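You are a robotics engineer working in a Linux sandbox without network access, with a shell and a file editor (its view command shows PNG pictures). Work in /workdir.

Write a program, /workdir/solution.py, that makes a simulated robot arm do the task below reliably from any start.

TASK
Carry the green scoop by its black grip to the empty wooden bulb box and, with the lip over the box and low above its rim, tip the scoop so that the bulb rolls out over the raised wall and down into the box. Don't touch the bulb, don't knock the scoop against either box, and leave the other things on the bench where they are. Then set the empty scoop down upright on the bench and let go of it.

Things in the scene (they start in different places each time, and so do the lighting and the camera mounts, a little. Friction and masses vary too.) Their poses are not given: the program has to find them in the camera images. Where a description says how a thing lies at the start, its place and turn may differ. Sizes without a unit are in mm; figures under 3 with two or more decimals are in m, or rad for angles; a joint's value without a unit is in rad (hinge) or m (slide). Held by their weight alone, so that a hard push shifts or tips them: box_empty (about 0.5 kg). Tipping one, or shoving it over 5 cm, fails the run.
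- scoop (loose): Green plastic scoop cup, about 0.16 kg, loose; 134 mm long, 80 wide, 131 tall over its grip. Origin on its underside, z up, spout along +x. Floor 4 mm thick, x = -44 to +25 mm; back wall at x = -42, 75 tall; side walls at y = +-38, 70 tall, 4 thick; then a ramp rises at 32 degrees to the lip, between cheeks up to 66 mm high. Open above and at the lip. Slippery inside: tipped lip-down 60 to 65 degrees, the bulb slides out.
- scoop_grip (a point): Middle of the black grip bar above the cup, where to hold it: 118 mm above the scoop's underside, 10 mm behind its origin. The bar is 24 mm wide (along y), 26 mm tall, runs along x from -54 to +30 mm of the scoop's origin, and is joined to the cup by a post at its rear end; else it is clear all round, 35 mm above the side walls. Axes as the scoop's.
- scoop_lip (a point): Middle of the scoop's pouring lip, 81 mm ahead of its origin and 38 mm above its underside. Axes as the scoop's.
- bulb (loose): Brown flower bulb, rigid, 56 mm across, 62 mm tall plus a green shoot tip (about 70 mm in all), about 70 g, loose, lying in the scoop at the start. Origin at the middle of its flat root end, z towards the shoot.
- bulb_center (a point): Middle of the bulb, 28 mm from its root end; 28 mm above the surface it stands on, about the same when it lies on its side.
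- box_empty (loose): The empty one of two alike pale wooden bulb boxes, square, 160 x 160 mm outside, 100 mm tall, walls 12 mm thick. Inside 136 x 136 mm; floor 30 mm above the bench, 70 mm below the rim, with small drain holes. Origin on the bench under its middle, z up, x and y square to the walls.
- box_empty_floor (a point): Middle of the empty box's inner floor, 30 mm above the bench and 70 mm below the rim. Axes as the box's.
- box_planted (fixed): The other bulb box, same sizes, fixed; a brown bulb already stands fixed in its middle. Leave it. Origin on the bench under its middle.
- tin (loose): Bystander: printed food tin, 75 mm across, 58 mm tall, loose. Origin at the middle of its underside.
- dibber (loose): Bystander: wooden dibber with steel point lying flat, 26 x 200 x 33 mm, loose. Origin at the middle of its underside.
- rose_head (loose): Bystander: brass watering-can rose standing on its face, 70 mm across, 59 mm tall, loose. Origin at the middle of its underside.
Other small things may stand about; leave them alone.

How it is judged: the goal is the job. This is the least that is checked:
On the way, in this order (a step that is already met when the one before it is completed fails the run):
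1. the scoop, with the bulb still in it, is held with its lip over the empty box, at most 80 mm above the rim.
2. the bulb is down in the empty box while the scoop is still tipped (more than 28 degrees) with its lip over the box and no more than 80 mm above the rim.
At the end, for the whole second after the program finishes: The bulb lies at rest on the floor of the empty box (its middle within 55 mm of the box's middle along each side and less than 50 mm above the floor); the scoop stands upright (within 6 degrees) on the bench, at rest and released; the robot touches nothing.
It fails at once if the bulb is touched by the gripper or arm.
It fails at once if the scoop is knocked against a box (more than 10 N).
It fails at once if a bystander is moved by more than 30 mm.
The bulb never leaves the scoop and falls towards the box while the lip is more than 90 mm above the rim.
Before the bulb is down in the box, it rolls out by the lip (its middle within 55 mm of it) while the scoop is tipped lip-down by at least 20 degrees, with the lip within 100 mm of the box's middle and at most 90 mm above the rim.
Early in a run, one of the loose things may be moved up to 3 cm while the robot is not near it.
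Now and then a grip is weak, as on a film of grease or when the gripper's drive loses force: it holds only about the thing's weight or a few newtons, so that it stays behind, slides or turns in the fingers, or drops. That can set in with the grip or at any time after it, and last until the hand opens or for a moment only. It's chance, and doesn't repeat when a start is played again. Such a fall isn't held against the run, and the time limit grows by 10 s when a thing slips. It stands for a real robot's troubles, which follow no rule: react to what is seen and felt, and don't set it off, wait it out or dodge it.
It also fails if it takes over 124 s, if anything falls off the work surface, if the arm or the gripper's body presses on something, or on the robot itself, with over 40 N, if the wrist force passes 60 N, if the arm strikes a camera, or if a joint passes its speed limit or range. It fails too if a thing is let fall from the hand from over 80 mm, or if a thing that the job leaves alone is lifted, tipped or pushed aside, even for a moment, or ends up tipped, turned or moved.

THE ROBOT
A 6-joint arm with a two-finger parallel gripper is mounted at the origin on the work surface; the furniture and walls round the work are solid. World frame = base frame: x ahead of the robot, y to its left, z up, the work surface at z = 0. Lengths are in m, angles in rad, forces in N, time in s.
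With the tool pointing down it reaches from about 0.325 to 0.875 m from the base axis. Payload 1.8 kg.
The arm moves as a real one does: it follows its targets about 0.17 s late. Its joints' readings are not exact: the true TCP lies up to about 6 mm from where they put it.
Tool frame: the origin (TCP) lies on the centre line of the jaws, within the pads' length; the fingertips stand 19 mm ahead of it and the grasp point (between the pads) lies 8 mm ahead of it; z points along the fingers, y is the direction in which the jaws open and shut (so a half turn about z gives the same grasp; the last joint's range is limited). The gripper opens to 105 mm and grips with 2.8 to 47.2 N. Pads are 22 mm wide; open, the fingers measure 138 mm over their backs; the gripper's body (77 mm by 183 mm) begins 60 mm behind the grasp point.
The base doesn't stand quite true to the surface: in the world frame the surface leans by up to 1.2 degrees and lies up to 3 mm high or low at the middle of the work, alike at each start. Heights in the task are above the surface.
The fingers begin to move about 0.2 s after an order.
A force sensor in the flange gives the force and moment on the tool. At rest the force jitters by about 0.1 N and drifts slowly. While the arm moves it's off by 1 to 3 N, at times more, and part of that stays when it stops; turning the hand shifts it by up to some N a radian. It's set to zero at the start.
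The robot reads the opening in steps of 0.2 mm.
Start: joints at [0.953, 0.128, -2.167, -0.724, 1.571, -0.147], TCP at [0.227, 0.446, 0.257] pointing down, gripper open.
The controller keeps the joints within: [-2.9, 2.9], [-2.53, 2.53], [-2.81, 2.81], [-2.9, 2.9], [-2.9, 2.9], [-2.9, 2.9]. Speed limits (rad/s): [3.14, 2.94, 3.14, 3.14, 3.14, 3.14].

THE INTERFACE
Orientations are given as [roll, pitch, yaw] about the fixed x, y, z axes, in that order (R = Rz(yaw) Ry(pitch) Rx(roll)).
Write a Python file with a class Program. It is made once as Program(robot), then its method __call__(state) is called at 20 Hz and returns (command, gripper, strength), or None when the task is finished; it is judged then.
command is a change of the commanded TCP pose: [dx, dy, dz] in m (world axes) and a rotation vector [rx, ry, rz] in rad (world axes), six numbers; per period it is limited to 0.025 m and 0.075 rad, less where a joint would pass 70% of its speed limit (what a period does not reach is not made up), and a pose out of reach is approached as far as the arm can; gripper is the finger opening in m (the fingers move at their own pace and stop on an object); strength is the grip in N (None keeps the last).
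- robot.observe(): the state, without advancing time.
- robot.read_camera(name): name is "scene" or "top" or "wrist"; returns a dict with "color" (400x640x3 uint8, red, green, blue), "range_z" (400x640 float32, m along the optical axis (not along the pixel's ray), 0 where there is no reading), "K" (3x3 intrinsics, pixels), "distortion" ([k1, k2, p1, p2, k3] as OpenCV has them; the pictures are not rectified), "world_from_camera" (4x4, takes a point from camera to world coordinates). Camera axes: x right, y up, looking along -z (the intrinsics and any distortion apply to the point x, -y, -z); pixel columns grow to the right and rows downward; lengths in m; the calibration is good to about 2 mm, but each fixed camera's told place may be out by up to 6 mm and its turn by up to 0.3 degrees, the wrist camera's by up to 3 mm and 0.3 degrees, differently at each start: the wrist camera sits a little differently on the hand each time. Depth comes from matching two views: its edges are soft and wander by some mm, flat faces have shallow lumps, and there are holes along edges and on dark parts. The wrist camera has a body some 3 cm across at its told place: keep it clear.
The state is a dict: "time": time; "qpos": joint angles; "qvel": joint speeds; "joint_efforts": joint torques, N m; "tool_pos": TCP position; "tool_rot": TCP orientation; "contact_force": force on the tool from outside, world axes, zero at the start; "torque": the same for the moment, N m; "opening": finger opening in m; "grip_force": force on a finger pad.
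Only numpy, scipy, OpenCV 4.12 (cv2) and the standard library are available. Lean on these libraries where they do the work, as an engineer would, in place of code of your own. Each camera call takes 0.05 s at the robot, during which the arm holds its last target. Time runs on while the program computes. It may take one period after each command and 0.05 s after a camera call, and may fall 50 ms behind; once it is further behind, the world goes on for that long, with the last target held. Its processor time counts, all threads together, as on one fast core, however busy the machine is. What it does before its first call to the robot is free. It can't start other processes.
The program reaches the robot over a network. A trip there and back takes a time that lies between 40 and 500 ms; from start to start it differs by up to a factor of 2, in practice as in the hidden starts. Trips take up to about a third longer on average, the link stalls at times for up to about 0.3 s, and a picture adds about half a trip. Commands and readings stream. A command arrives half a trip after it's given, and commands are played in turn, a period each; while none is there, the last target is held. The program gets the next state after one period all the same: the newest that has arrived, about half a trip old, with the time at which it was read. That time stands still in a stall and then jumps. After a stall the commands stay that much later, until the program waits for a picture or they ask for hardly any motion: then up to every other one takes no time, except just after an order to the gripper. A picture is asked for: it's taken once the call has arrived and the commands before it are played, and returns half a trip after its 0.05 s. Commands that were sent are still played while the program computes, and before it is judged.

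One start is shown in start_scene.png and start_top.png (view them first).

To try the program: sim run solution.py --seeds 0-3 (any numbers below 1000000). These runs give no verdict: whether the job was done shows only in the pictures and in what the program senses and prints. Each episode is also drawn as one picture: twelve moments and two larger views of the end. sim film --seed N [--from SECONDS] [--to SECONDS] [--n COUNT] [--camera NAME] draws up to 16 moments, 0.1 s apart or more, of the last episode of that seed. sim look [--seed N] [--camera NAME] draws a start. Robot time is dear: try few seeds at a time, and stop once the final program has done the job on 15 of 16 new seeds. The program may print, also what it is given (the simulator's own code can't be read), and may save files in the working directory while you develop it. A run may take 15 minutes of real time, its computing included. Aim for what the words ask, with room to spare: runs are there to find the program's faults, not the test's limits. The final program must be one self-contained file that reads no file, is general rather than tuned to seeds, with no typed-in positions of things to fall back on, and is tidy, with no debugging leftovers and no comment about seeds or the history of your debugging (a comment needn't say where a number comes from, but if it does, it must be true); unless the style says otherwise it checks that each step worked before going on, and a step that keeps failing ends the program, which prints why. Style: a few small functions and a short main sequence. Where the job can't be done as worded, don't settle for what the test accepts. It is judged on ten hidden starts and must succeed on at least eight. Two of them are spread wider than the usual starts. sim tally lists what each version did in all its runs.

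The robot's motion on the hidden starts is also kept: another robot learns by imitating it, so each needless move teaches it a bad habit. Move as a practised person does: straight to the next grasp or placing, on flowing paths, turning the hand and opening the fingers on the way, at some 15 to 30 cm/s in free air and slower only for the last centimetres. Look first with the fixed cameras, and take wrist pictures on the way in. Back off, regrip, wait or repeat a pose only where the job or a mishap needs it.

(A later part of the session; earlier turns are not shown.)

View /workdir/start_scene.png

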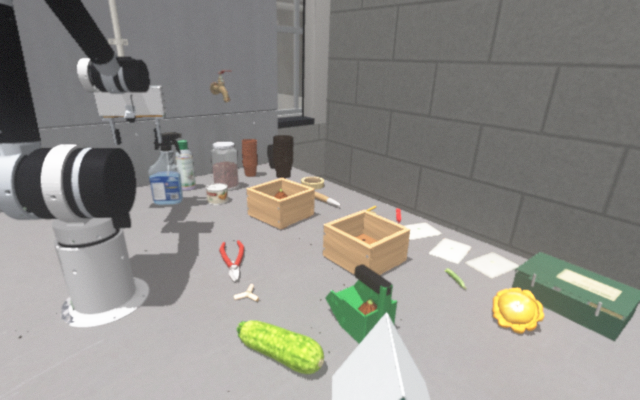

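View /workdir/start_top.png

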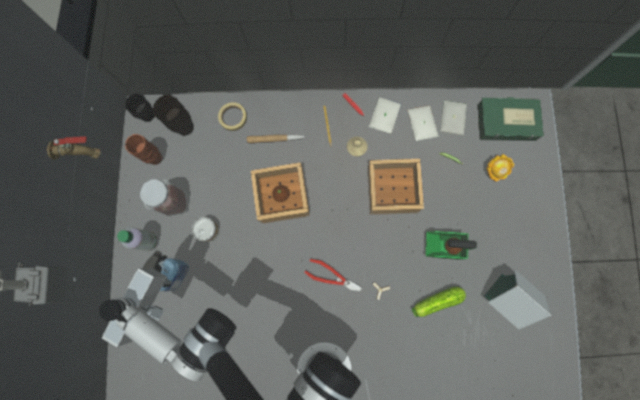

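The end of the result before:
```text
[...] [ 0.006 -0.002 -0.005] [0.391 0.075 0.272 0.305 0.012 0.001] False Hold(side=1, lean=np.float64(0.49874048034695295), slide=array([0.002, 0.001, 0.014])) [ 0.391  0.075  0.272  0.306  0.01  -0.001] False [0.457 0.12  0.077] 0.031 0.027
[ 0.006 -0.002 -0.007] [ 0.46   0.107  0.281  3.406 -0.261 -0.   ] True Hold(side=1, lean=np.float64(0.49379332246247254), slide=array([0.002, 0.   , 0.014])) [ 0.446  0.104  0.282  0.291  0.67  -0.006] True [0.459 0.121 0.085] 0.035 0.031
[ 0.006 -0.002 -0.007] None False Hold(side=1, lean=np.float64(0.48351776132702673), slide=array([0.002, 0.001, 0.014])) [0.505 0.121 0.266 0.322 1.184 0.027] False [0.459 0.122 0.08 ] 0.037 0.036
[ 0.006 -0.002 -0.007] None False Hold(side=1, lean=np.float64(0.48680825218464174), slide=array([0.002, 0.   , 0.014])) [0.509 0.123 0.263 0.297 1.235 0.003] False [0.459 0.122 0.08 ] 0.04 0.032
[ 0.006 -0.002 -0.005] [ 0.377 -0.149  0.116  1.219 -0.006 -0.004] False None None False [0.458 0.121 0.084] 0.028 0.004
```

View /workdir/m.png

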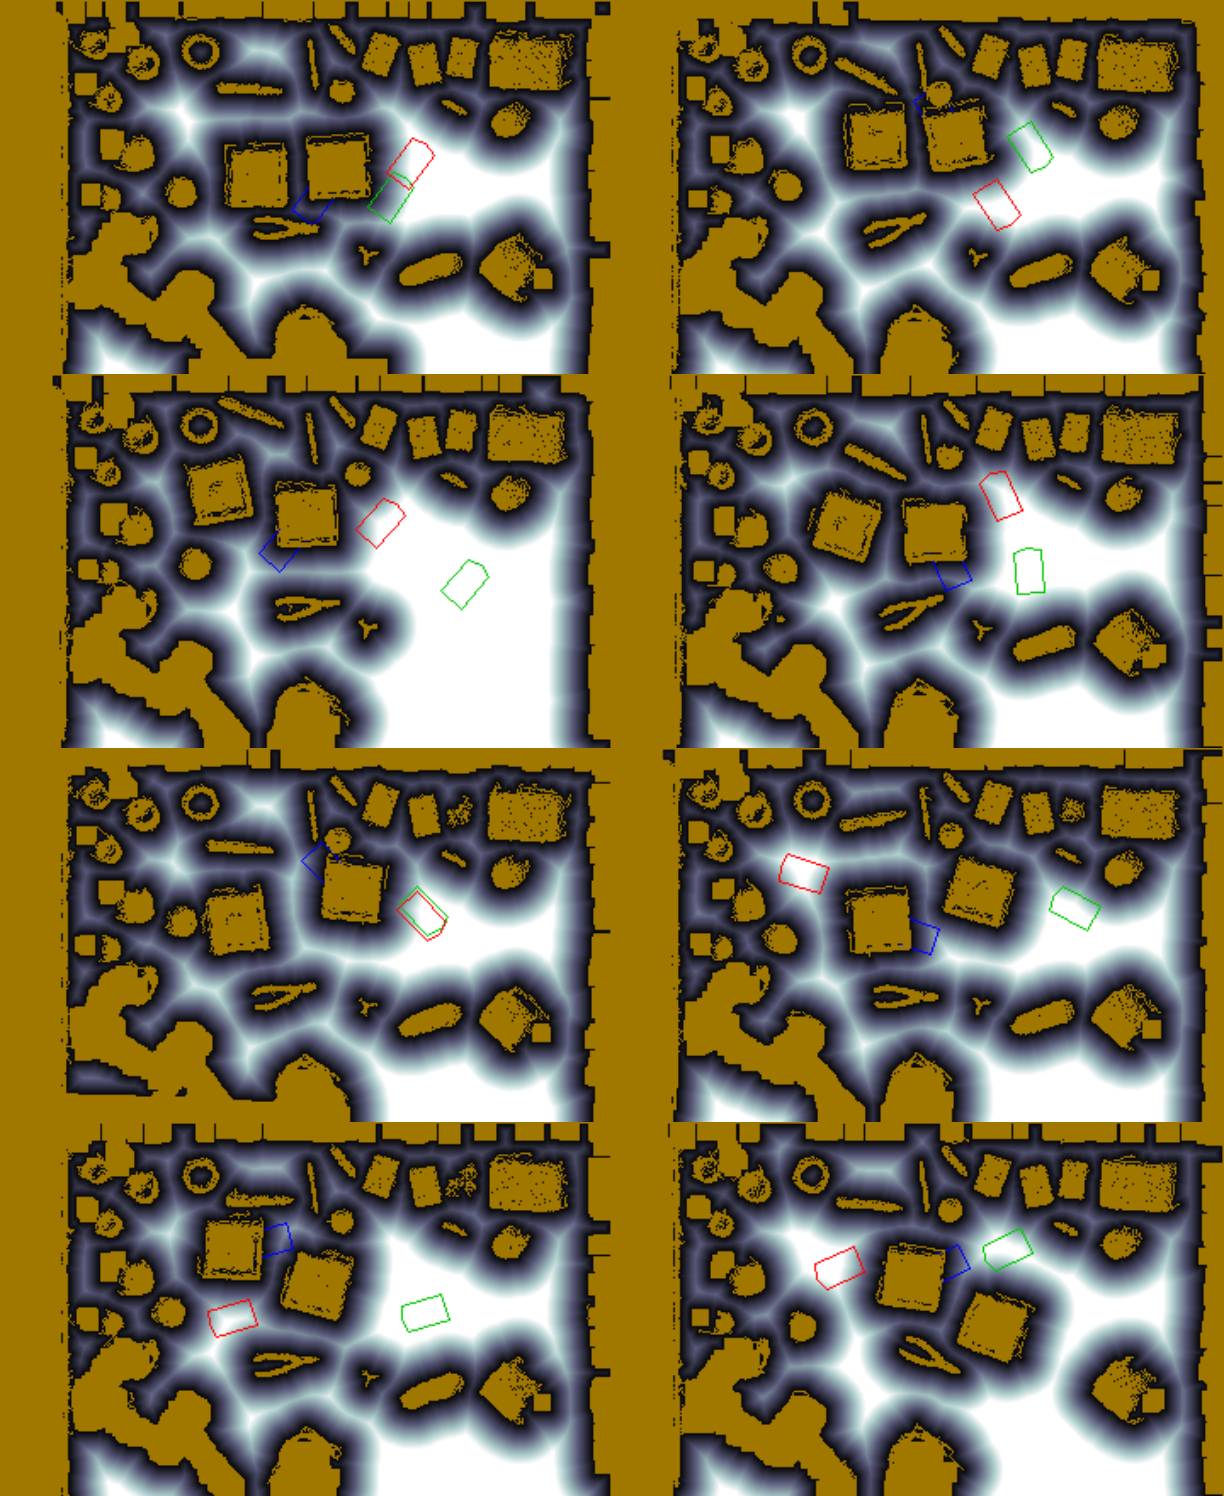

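```bash
cd /workdir; mkdir -p logs; cat > dbg_tail.py <<'E'

import pickle as _pk, time as _tm, os as _os
np.set_printoptions(precision=3,suppress=True,linewidth=200)
_Base=Program
class _Rob:
    def __init__(s,r,o): s.r=r;s.o=o
    def observe(s): return s.r.observe()
    def read_camera(s,n):
        c=s.r.read_camera(n);s.o._pics.append(dict(c,name=n,t=s.o.state['time']));return c
class Program(_Base):
    def __init__(s,robot):
        s._pics=[];s._log=[];s._id=str(int(_tm.time()*1000)%10**8)+'_'+str(_os.getpid())
        super().__init__(_Rob(robot,s)); print('log',s._id)
    def __call__(s,st):
        s._log.append(dict(st,hand=s.hand.copy(),g=s.opening,f=s.strength))
        try: r=super().__call__(st)
        except Exception:
            s._save();raise
        if r is None: s._save()
        return r
    def _save(s): _pk.dump((s._log,s._pics),open(f'/workdir/logs/{s._id}.pkl','wb'))
    def _say(s,n):
        print(f"{s.state['time']:.1f} {n} scoop",s.scoop,'hold',s.hold and (s.hold.side,round(float(s.hold.lean),3),s.hold.slide),'box',s.box,'lvl',round(s.plane[2],4),'F',s.state['contact_force'].round(1),round(s.state['grip_force']),round(s.state['opening'],4))
def _wrap(n):
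    def f(s,*a):
        try: return (yield from getattr(_Base,n)(s,*a))
        finally: s._say(n)
    setattr(Program,n,f)
for _n in('approach','grasp','pour','set_down','let_go'): _wrap(_n)
def _ch(s):
    try: return _Base.check_hold(s)
    finally: s._say('check')
Program.check_hold=_ch
E
cat solution.py dbg_tail.py > dbg.py; sim run dbg.py --seeds 0-2
```

```text
seed 0: ran (18.25 s, 0.23 s of it while the program computed)
  peaks (forces smoothed over 0.04 s; joint_speed as a share of its limit): {'wrist_N': 7.18, 'joint_speed': 0.51}
  printed:
    log 19484202_1362
    3.7 approach scoop [ 0.393 -0.243  0.115  5.653 -0.     0.006] hold (1, 0.175, array([0., 0., 0.])) box [ 0.496 -0.09   0.048] lvl -0.0058 F [  5.8 -10.8   1.6] 0 0.0699
    6.0 grasp scoop [ 0.393 -0.243  0.115  5.653 -0.     0.006] hold (1, 0.175, array([0., 0., 0.])) box [ 0.499 -0.106  0.055] lvl -0.0058 F [ 5.4 -9.  -0.1] 45 0.0237
    8.0 check scoop [ 0.41  -0.051  0.243 -0.628  0.173  0.005] hold (1, 0.179, array([0.   , 0.001, 0.001])) box [ 0.499 -0.106  0.055] lvl -0.0054 F [ 5.6 -9.5 -2.1] 45 0.0237
    10.3 check scoop [ 0.508 -0.108  0.248 -0.599  1.201  0.021] hold (1, 0.165, array([0.   , 0.001, 0.001])) box [ 0.497 -0.106  0.049] lvl -0.0029 F [ 2.9 -8.3 -7.3] 45 0.0237
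    10.3 pour scoop [ 0.508 -0.108  0.248 -0.599  1.201  0.021] hold (1, 0.165, array([0.   , 0.001, 0.001])) box [ 0.497 -0.106  0.049] lvl -0.0029 F [ 2.9 -8.3 -7.3] 45 0.0237
    14.5 set_down scoop [ 0.504 -0.298  0.152 -0.622  0.     0.006] hold (1, 0.166, array([-0.   ,  0.001,  0.001])) box [ 0.497 -0.106  0.049] lvl -0.0061 F [ 5.4 -9.8  3.2] 8 0.0239
    16.1 let_go scoop [ 0.504 -0.297  0.116  5.657 -0.004  0.006] hold (1, 0.166, array([-0.   ,  0.001,  0.001])) box [ 0.497 -0.106  0.049] lvl -0.0061 F [ 6.2 -9.8  1.7] 0 0.0699
    Done: the bulb is in the box and the scoop stands on the bench.
seed 1: ran (18.65 s, 0.22 s of it while the program computed)
  peaks (forces smoothed over 0.04 s; joint_speed as a share of its limit): {'wrist_N': 4.64, 'joint_speed': 0.44}
  printed:
    log 19484146_1361
    4.2 approach scoop [ 0.587 -0.327  0.117  3.746 -0.007 -0.015] hold (-1, 0.524, array([0., 0., 0.])) box [ 0.585 -0.111  0.192] lvl -0.0036 F [ 0.1 -0.1  1. ] 0 0.0699
    6.5 grasp scoop [ 0.587 -0.327  0.117  3.746 -0.007 -0.015] hold (-1, 0.524, array([0., 0., 0.])) box [ 0.608 -0.121  0.175] lvl -0.0036 F [ 0.1 -0.1  1.1] 45 0.0237
    8.8 check scoop [ 0.695 -0.06   0.244  3.753  0.16   0.008] hold (-1, 0.51, array([ 0.001, -0.003,  0.004])) box [ 0.608 -0.121  0.175] lvl -0.004 F [-0.7  0.  -2.1] 45 0.0237
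    11.2 check scoop [ 0.61  -0.128  0.249  3.763  1.214  0.014] hold (-1, 0.496, array([ 0.002, -0.003,  0.004])) box [ 0.615 -0.124  0.193] lvl -0.0045 F [-3.8 -1.6 -3.4] 45 0.0237
    11.2 pour scoop [ 0.61  -0.128  0.249  3.763  1.214  0.014] hold (-1, 0.496, array([ 0.002, -0.003,  0.004])) box [ 0.615 -0.124  0.193] lvl -0.0045 F [-3.8 -1.6 -3.4] 45 0.0237
    15.3 set_down scoop [ 0.607 -0.315  0.151  3.742  0.007 -0.009] hold (-1, 0.501, array([ 0.002, -0.002,  0.004])) box [ 0.615 -0.124  0.193] lvl -0.0038 F [-1.1  1.2  1.9] 8 0.0239
    16.9 let_go scoop [ 0.609 -0.312  0.117  3.743 -0.006 -0.004] hold (-1, 0.501, array([ 0.002, -0.002,  0.004])) box [ 0.615 -0.124  0.193] lvl -0.0037 F [0.1 0.4 0.2] 0 0.0699
    Done: the bulb is in the box and the scoop stands on the bench.
seed 2: ran (21.47 s, 0.25 s of it while the program computed)
  peaks (forces smoothed over 0.04 s; joint_speed as a share of its limit): {'wrist_N': 7.76, 'joint_speed': 0.51}
  printed:
    log 19484336_1360
    4.6 approach scoop [ 0.362 -0.452  0.115  5.576 -0.003  0.   ] hold (1, 0.349, array([0., 0., 0.])) box [ 0.572 -0.001  0.057] lvl -0.0065 F [-2.9 -1.7  1.4] 0 0.0699
    7.2 grasp scoop [ 0.362 -0.452  0.115  5.576 -0.003  0.   ] hold (1, 0.349, array([0., 0., 0.])) box [0.587 0.008 0.041] lvl -0.0065 F [-4.1 -0.3  2.5] 45 0.0237
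    10.4 check scoop [ 0.502  0.073  0.247 -0.712  0.173  0.011] hold (1, 0.355, array([-0.001,  0.001,  0.002])) box [0.587 0.008 0.041] lvl -0.0071 F [-3.6 -0.6 -3.2] 45 0.0237
    12.9 check scoop [ 0.59   0.008  0.244 -0.715  1.202 -0.02 ] hold (1, 0.335, array([-0.001,  0.   ,  0.002])) box [0.581 0.01  0.046] lvl -0.0026 F [-2.6 -0.9 -1.7] 45 0.0237
    12.9 pour scoop [ 0.59   0.008  0.244 -0.715  1.202 -0.02 ] hold (1, 0.335, array([-0.001,  0.   ,  0.002])) box [0.581 0.01  0.046] lvl -0.0026 F [-2.6 -0.9 -1.7] 45 0.0237
    17.6 set_down scoop [ 0.549 -0.208  0.154 -0.712  0.008  0.001] hold (1, 0.343, array([-0.001,  0.   ,  0.002])) box [0.581 0.01  0.046] lvl -0.0077 F [-3.8 -0.6  4.4] 8 0.0239
    19.3 let_go scoop [ 0.547 -0.207  0.115  5.572  0.003  0.   ] hold (1, 0.343, array([-0.001,  0.   ,  0.002])) box [0.581 0.01  0.046] lvl -0.0075 F [-3.3 -0.4  1.1] 0 0.0699
    Done: the bulb is in the box and the scoop stands on the bench.
seed 0 drawn, picture: /workdir/pics/film_13_0.png
seed 1 drawn, picture: /workdir/pics/film_13_1.png
seed 2 drawn, picture: /workdir/pics/film_13_2.png
3 run
```

View /workdir/pics/film_13_1.png

```bash
cd /workdir; cat > show.py <<'E'
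import sys,pickle,cv2,numpy as np,glob
ims=[]
for a in sys.argv[1:]:
    log,pics=pickle.load(open(glob.glob(f'logs/{a}*')[0],'rb'))
    for c in pics:
        im=cv2.resize(c['color'][...,::-1],(400,250),interpolation=cv2.INTER_AREA);cv2.putText(im,f"{c['name']} {c['t']:.1f}",(4,14),0,.5,(0,255,255));ims.append(im)
    while len(ims)%4: ims.append(ims[0]*0)
cv2.imwrite('m.png',np.vstack([np.hstack(ims[i:i+4]) for i in range(0,len(ims),4)]))
E
cat > tr.py <<'E'
import sys,pickle,numpy as np,glob
np.set_printoptions(precision=2,suppress=True,linewidth=200)
log,pics=pickle.load(open(glob.glob(f'logs/{sys.argv[1]}*')[0],'rb'))
a,b,n=float(sys.argv[2]),float(sys.argv[3]),int(sys.argv[4])
for l in [l for l in log if a<=l['time']<=b][::n]: print(f"{l['time']:.2f}",(l['tool_pos']*1000).round(1),(l['hand'][:3]*1000).round(1),l['tool_rot'][1:],l['contact_force'].round(1),l['torque'],round(l['opening']*1000,1),round(l['grip_force'],1),round(abs(l['qvel']).max(),3))
E
python3 show.py 19484202 19484146 19484336; python3 tr.py 19484336 14.5 19 1
```

View /workdir/m.png

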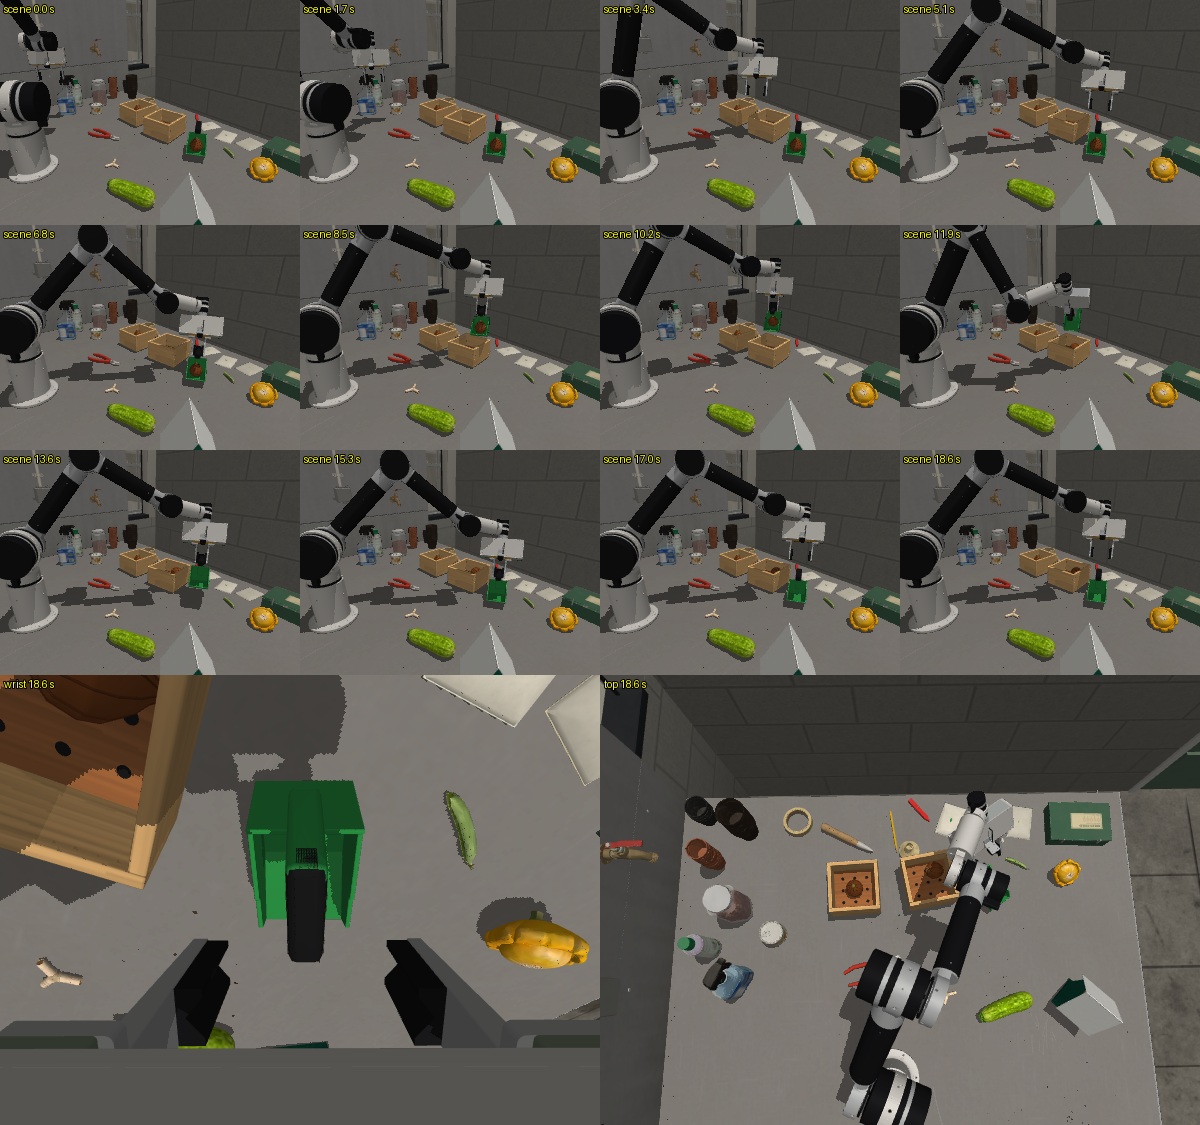

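```text
14.53 [583.8 -50.7 249.3] [ 562.8 -137.2  250.9] [ 0.58 -0.7 ] [-3.4 -1.  -3.3] [-0.42 -0.5  -0.04] 23.7 45.0 1.454
14.58 [582.2 -59.4 249.9] [ 561.1 -145.3  250.9] [ 0.53 -0.7 ] [-3.1  0.3 -2.1] [-0.4  -0.48 -0.05] 23.7 45.0 1.502
14.63 [580.4 -68.3 250.1] [ 559.4 -153.1  250.9] [ 0.48 -0.7 ] [-3.1 -0.3 -1.3] [-0.37 -0.46 -0.03] 23.7 45.0 1.535
14.68 [578.6 -77.3 250.1] [ 557.8 -160.9  250.9] [ 0.43 -0.7 ] [-2.4 -0.6 -1.7] [-0.34 -0.41 -0.01] 23.7 45.0 1.555
14.72 [577.  -84.7 250.1] [ 556.2 -168.4  250.9] [ 0.38 -0.7 ] [-2.8 -0.5 -1.3] [-0.31 -0.37 -0.03] 23.7 45.0 1.568
14.78 [574.9 -95.1 250.2] [ 554.6 -175.7  250.9] [ 0.32 -0.7 ] [-3.3 -0.6 -1.6] [-0.28 -0.33 -0.03] 23.7 45.0 1.582
14.83 [ 573.1 -104.   250.3] [ 553.2 -182.8  250.6] [ 0.27 -0.71] [-3.2 -0.3 -1.9] [-0.24 -0.29 -0.01] 23.7 45.0 1.588
14.88 [ 571.3 -112.7  250.3] [ 551.8 -189.2  249.7] [ 0.22 -0.71] [-2.9 -0.4 -2.5] [-0.21 -0.23 -0.02] 23.7 45.0 1.586
14.93 [ 569.6 -121.2  250.4] [ 550.6 -194.8  247.8] [ 0.17 -0.71] [-3.4 -0.5 -2.6] [-0.16 -0.2  -0.03] 23.7 45.0 1.594
14.98 [ 567.9 -129.6  250.4] [ 549.6 -199.4  244.7] [ 0.12 -0.71] [-4.  -1.  -1.8] [-0.14 -0.17 -0.03] 23.7 45.0 1.589
15.03 [ 566.5 -136.4  250.4] [ 548.9 -202.9  240.1] [ 0.08 -0.71] [-3.6 -1.3 -1.9] [-0.11 -0.11 -0.02] 23.7 45.0 1.593
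15.08 [ 564.6 -145.9  250.4] [ 548.4 -205.1  234.1] [ 0.03 -0.71] [-3.6 -0.5 -1.5] [-0.05 -0.05 -0.02] 23.7 45.0 1.596
15.13 [ 563.  -153.7  250.4] [ 548.1 -206.5  226.8] [-0.02 -0.71] [-2.8 -0.3 -1.1] [-0.02 -0.04 -0.03] 23.7 45.0 1.599
15.18 [ 561.2 -161.4  251. ] [ 548.  -207.1  218.7] [-0.06 -0.71] [-3.2  0.7 -2.8] [ 0.01  0.02 -0.03] 23.7 45.0 1.589
15.23 [ 559.8 -169.   253.1] [ 547.9 -207.3  209.9] [-0.11 -0.71] [-2.9 -0.5 -1.5] [ 0.03  0.07 -0.03] 23.7 45.0 1.594
15.28 [ 558.8 -175.1  254.8] [ 547.9 -207.3  201. ] [-0.15 -0.71] [-4.  -0.4 -1.4] [ 0.06  0.08 -0.03] 23.7 45.0 1.569
15.33 [ 557.2 -183.1  255.5] [ 547.9 -207.3  192. ] [-0.2  -0.71] [-3.6  0.1 -0.6] [ 0.06  0.12 -0.04] 23.7 45.0 1.49
15.38 [ 555.9 -189.1  254.4] [ 547.9 -207.3  183.3] [-0.23 -0.71] [-3.5 -0.2 -0.9] [ 0.09  0.16 -0.03] 23.7 45.0 1.395
15.43 [ 554.8 -193.6  252.3] [ 547.9 -207.3  175.2] [-0.26 -0.71] [-2.9 -0.5 -1.2] [ 0.11  0.19 -0.04] 23.7 45.0 1.295
15.48 [ 553.5 -198.6  247.8] [ 547.9 -207.3  168.1] [-0.29 -0.71] [-3.7 -1.1 -0.6] [ 0.11  0.21 -0.02] 23.7 45.0 1.143
15.53 [ 552.8 -201.4  243.6] [ 547.9 -207.3  162.2] [-0.3  -0.71] [-3.6 -1.6 -1.7] [ 0.14  0.21 -0.03] 23.7 45.0 1.029
15.57 [ 552.1 -203.9  237.4] [ 547.9 -207.3  157.8] [-0.32 -0.71] [-3.7 -0.4 -1.1] [ 0.15  0.24 -0.03] 23.7 45.0 0.904
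15.63 [ 551.7 -205.8  229. ] [ 547.9 -207.3  154.8] [-0.33 -0.71] [-3.5 -0.5 -1.4] [ 0.17  0.23 -0.03] 23.7 45.0 0.783
15.68 [ 551.5 -206.6  222.3] [ 547.9 -207.3  153. ] [-0.33 -0.71] [-2.5  0.1 -1.7] [ 0.19  0.24 -0.01] 23.7 45.0 0.724
15.73 [ 551.4 -207.2  212.6] [ 547.9 -207.3  152.2] [-0.34 -0.71] [-2.7 -0.2 -0.8] [ 0.21  0.24 -0.03] 23.7 45.0 0.659
15.78 [ 551.4 -207.5  205.3] [ 547.9 -207.3  152. ] [-0.34 -0.71] [-2.8 -0.2 -1.6] [ 0.19  0.24 -0.02] 23.7 45.0 0.626
15.82 [ 551.4 -207.6  196.5] [ 547.9 -207.3  151.9] [-0.34 -0.71] [-3.  -0.2 -1.2] [ 0.21  0.24 -0.02] 23.7 45.0 0.579
16.43 [ 549.  -207.3  154.7] [ 547.9 -207.3  151.9] [-0.34 -0.71] [-2.5 -0.5 -1.7] [ 0.21  0.25 -0.01] 23.7 45.0 0.011
16.48 [ 548.9 -207.3  154.5] [ 547.9 -207.3  151.5] [-0.34 -0.71] [-2.5 -0.7 -2.2] [ 0.22  0.24 -0.01] 23.7 45.0 0.012
16.52 [ 548.8 -207.2  154.2] [ 547.9 -207.3  150.7] [-0.34 -0.71] [-2.7 -0.8 -1.9] [ 0.22  0.23 -0.02] 23.7 45.0 0.009
16.57 [ 548.6 -207.2  153.9] [ 547.9 -207.3  149.2] [-0.34 -0.71] [-2.7 -0.6 -1.7] [ 0.21  0.25 -0.01] 23.7 45.0 0.01
16.62 [ 548.5 -207.1  153.6] [ 547.9 -207.3  146.7] [-0.34 -0.71] [-3.1 -0.2 -2. ] [ 0.21  0.25 -0.01] 23.7 45.0 0.011
16.68 [ 548.4 -207.1  153.3] [ 548.  -207.3  143.5] [-0.34 -0.71] [-3.2 -0.7 -1.9] [ 0.22  0.23 -0.01] 23.7 45.0 0.009
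16.72 [ 548.4 -207.1  153.2] [ 548.  -207.3  139.7] [-0.34 -0.71] [-3.1 -0.8 -1.9] [ 0.2   0.32 -0.04] 23.9 8.0 0.007
16.77 [ 548.3 -207.   153.1] [ 548.  -207.3  135.6] [-0.34 -0.71] [-2.9 -0.6 -2.2] [0.24 0.22 0.  ] 23.9 8.0 0.004
16.82 [ 548.3 -207.   153. ] [ 548.  -207.3  131.7] [-0.34 -0.71] [-3.4 -0.6 -2. ] [ 0.22  0.25 -0.01] 23.9 8.0 0.009
16.88 [ 548.3 -207.   152.9] [ 548.  -207.3  128.2] [-0.34 -0.71] [-3.2 -0.8 -1.7] [ 0.22  0.23 -0.01] 23.9 8.0 0.024
16.93 [ 548.4 -207.1  152.8] [ 548.  -207.3  125.2] [-0.34 -0.71] [-3.3 -0.6 -1.8] [ 0.2   0.24 -0.03] 23.9 8.0 0.044
16.97 [ 548.4 -207.1  152.4] [ 548.  -207.3  122.7] [-0.34 -0.71] [-2.7 -0.9 -1.8] [ 0.22  0.23 -0.01] 23.9 8.0 0.076
17.02 [ 548.5 -207.2  151.6] [ 548.  -207.3  120.7] [-0.34 -0.71] [-2.4 -0.4 -1.6] [ 0.23  0.22 -0.01] 23.9 8.0 0.117
17.07 [ 548.6 -207.4  149.6] [ 548.  -207.3  119. ] [-0.34 -0.71] [-2.5 -0.4 -1.3] [ 0.21  0.24 -0.03] 23.9 8.0 0.172
17.12 [ 548.6 -207.4  146.9] [ 548.  -207.3  117.5] [-0.34 -0.71] [-3.2 -0.3 -2.2] [ 0.22  0.23 -0.01] 23.9 8.0 0.215
17.18 [ 548.5 -207.3  143.3] [ 548.  -207.3  116.4] [-0.34 -0.71] [-3.7 -1.1 -1.7] [ 0.21  0.24 -0.03] 23.9 8.0 0.239
17.23 [ 548.2 -207.3  139.1] [ 548.  -207.3  115.6] [-0.34 -0.71] [-2.9  0.1 -1.9] [ 0.23  0.24 -0.03] 23.9 8.0 0.252
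17.27 [ 547.8 -207.2  134.8] [ 548.  -207.3  115.1] [-0.34 -0.71] [-2.8 -0.3 -1.7] [ 0.22  0.24 -0.01] 23.9 8.0 0.247
17.32 [ 547.4 -207.   130.7] [ 548.  -207.3  114.9] [-0.34 -0.71] [-3.   0.1 -1.8] [ 0.2   0.25 -0.01] 23.9 8.0 0.229
17.38 [ 547.1 -206.9  126.9] [ 548.  -207.3  114.8] [-0.34 -0.71] [-3.2  0.3 -1.9] [ 0.22  0.26 -0.03] 23.9 8.0 0.205
17.43 [ 546.7 -206.7  123.7] [ 548.  -207.3  114.8] [-0.34 -0.71] [-3.2 -0.4 -2.6] [ 0.24  0.26 -0.02] 23.9 8.0 0.168
17.48 [ 546.5 -206.5  121.2] [ 548.  -207.3  114.8] [-0.34 -0.71] [-2.9 -1.  -2.8] [ 0.24  0.24 -0.02] 23.9 8.0 0.134
17.52 [ 546.2 -206.6  119.2] [ 548.  -207.3  114.8] [-0.34 -0.71] [-3.3 -0.5 -2.3] [ 0.2   0.25 -0.03] 23.9 8.0 0.11
17.57 [ 546.1 -206.5  117.7] [ 548.  -207.3  114.8] [-0.34 -0.71] [-2.8 -0.4 -2.1] [ 0.23  0.25 -0.01] 23.9 8.0 0.086
17.62 [ 546.2 -206.6  117.2] [ 548.  -207.3  114.8] [-0.34 -0.71] [-3.8 -0.6  4.4] [ 0.09  0.02 -0.02] 23.9 8.0 0.132
17.68 [ 546.4 -206.7  117. ] [ 548.  -207.3  114.8] [-0.34 -0.71] [-4.9 -0.5  6.8] [-0.01  0.04 -0.08] 23.9 8.0 0.082
17.73 [ 546.9 -206.9  117. ] [ 548.  -207.3  114.8] [-0.35 -0.71] [-4.8  0.1  6.7] [ 0.1   0.06 -0.04] 23.9 8.0 0.029
17.77 [ 547.2 -207.1  117. ] [ 548.  -207.3  114.8] [-0.35 -0.71] [-4.7  0.1  7.2] [ 0.08  0.11 -0.04] 23.9 8.0 0.027
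17.82 [ 547.3 -207.2  117. ] [ 548.  -207.3  114.8] [-0.35 -0.71] [-4.8  0.8  7.5] [ 0.07  0.11 -0.04] 23.9 8.0 0.02
17.87 [ 547.4 -207.2  117. ] [ 548.  -207.3  114.8] [-0.35 -0.71] [-4.5  0.7  7.8] [ 0.07  0.12 -0.06] 23.9 8.0 0.01
17.93 [ 547.4 -207.2  117. ] [ 548.  -207.3  114.8] [-0.35 -0.71] [-5.1  0.3  7.7] [ 0.07  0.11 -0.06] 23.9 8.0 0.006
17.98 [ 547.4 -207.2  117. ] [ 548.  -207.3  114.8] [-0.35 -0.71] [-4.9  0.1  8. ] [ 0.07  0.14 -0.06] 23.7 45.0 0.005
18.02 [ 547.4 -207.2  117. ] [ 548.  -207.3  114.8] [-0.35 -0.71] [-5.   0.4  7.6] [ 0.06  0.16 -0.07] 23.7 45.0 0.003
18.07 [ 547.5 -207.2  117. ] [ 548.  -207.3  114.8] [-0.35 -0.71] [-4.8  0.3  7.5] [ 0.07  0.17 -0.07] 23.7 45.0 0.004
18.12 [ 547.4 -207.2  117. ] [ 548.  -207.3  114.8] [-0.35 -0.71] [-5.   0.2  7.6] [ 0.05  0.14 -0.06] 23.7 45.0 0.005
18.17 [ 547.5 -207.2  117. ] [ 548.  -207.3  114.8] [-0.35 -0.71] [-3.4  0.3  5.9] [ 0.11  0.   -0.01] 24.1 4.7 0.033
18.22 [ 547.4 -207.2  116.7] [ 548.  -207.3  114.8] [-0.35 -0.71] [-2.6 -0.3  1.5] [ 0.09  0.08 -0.02] 28.9 0.0 0.006
18.27 [ 547.2 -207.1  116.2] [ 548.  -207.3  114.8] [-0.35 -0.71] [-2.8 -0.2  0.8] [ 0.12  0.15 -0.03] 38.4 0.0 0.015
18.32 [ 547.2 -207.1  116. ] [ 548.  -207.3  114.9] [-0.35 -0.71] [-2.7 -0.3  0.2] [ 0.13  0.13 -0.02] 46.0 0.0 0.008
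18.38 [ 547.2 -207.1  115.8] [ 547.8 -207.2  115.3] [-0.35 -0.71] [-3.3 -0.  -0.1] [ 0.14  0.19 -0.02] 56.9 0.0 0.022
18.43 [ 547.6 -207.3  116.1] [ 547.5 -206.9  116.5] [-0.35 -0.71] [-3.4 -0.4  0.3] [ 0.13  0.15 -0.01] 65.1 0.0 0.028
18.48 [ 547.9 -207.5  116.3] [ 546.9 -206.4  118.7] [-0.35 -0.71] [-3.2 -0.2 -0.2] [ 0.14  0.15 -0.03] 68.3 0.0 0.013
18.52 [ 548.1 -207.6  116.4] [ 546.  -205.6  122.2] [-0.35 -0.71] [-3.4 -0.1 -0.2] [ 0.14  0.14 -0.02] 69.3 0.0 0.007
18.57 [ 548.2 -207.6  116.5] [ 544.6 -204.5  127.2] [-0.35 -0.71] [-3.3 -0.2 -0. ] [ 0.14  0.16 -0.01] 69.7 0.0 0.004
18.62 [ 548.3 -207.6  116.5] [ 542.9 -203.   133.4] [-0.35 -0.71] [-2.9 -0.6  0.1] [ 0.13  0.15 -0.04] 69.9 0.0 0.003
18.67 [ 548.3 -207.7  116.6] [ 540.9 -201.3  140.7] [-0.35 -0.71] [-3.1 -0.   0. ] [ 0.14  0.14 -0.03] 69.9 0.0 0.003
18.73 [ 548.3 -207.6  116.5] [ 538.8 -199.4  148.8] [-0.35 -0.71] [-2.9 -0.2  0.5] [ 0.12  0.14 -0.02] 69.9 0.0 0.036
18.77 [ 548.1 -207.5  116. ] [ 536.5 -197.5  157.1] [-0.35 -0.71] [-3.1  0.1 -0.1] [ 0.13  0.14 -0.03] 69.9 0.0 0.03
18.82 [ 548.  -207.5  115.7] [ 534.2 -195.6  165.5] [-0.35 -0.71] [-2.9 -0.2 -0. ] [ 0.14  0.14 -0.02] 69.9 0.0 0.03
18.88 [ 547.7 -207.4  115.1] [ 532.  -193.7  173.6] [-0.34 -0.71] [-3.1 -0.3 -0.2] [ 0.12  0.14 -0.02] 69.9 0.0 0.06
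18.93 [ 547.6 -207.3  115.1] [ 530.  -192.   180.9] [-0.34 -0.71] [-3.1 -0.3 -1.2] [ 0.15  0.15 -0.03] 69.9 0.0 0.107
18.97 [ 547.6 -207.3  116.9] [ 528.3 -190.5  187.1] [-0.34 -0.71] [-2.4 -0.2 -0.8] [ 0.12  0.1  -0.01] 69.9 0.0 0.179
18.97 [ 547.6 -207.3  116.9] [ 527.  -189.4  192.1] [-0.34 -0.71] [-2.4 -0.2 -0.8] [ 0.12  0.1  -0.01] 69.9 0.0 0.179
18.97 [ 547.6 -207.3  116.9] [ 526.  -188.6  195.6] [-0.34 -0.71] [-2.4 -0.2 -0.8] [ 0.12  0.1  -0.01] 69.9 0.0 0.179
18.97 [ 547.6 -207.3  116.9] [ 525.4 -188.1  197.8] [-0.34 -0.71] [-2.4 -0.2 -0.8] [ 0.12  0.1  -0.01] 69.9 0.0 0.179
```

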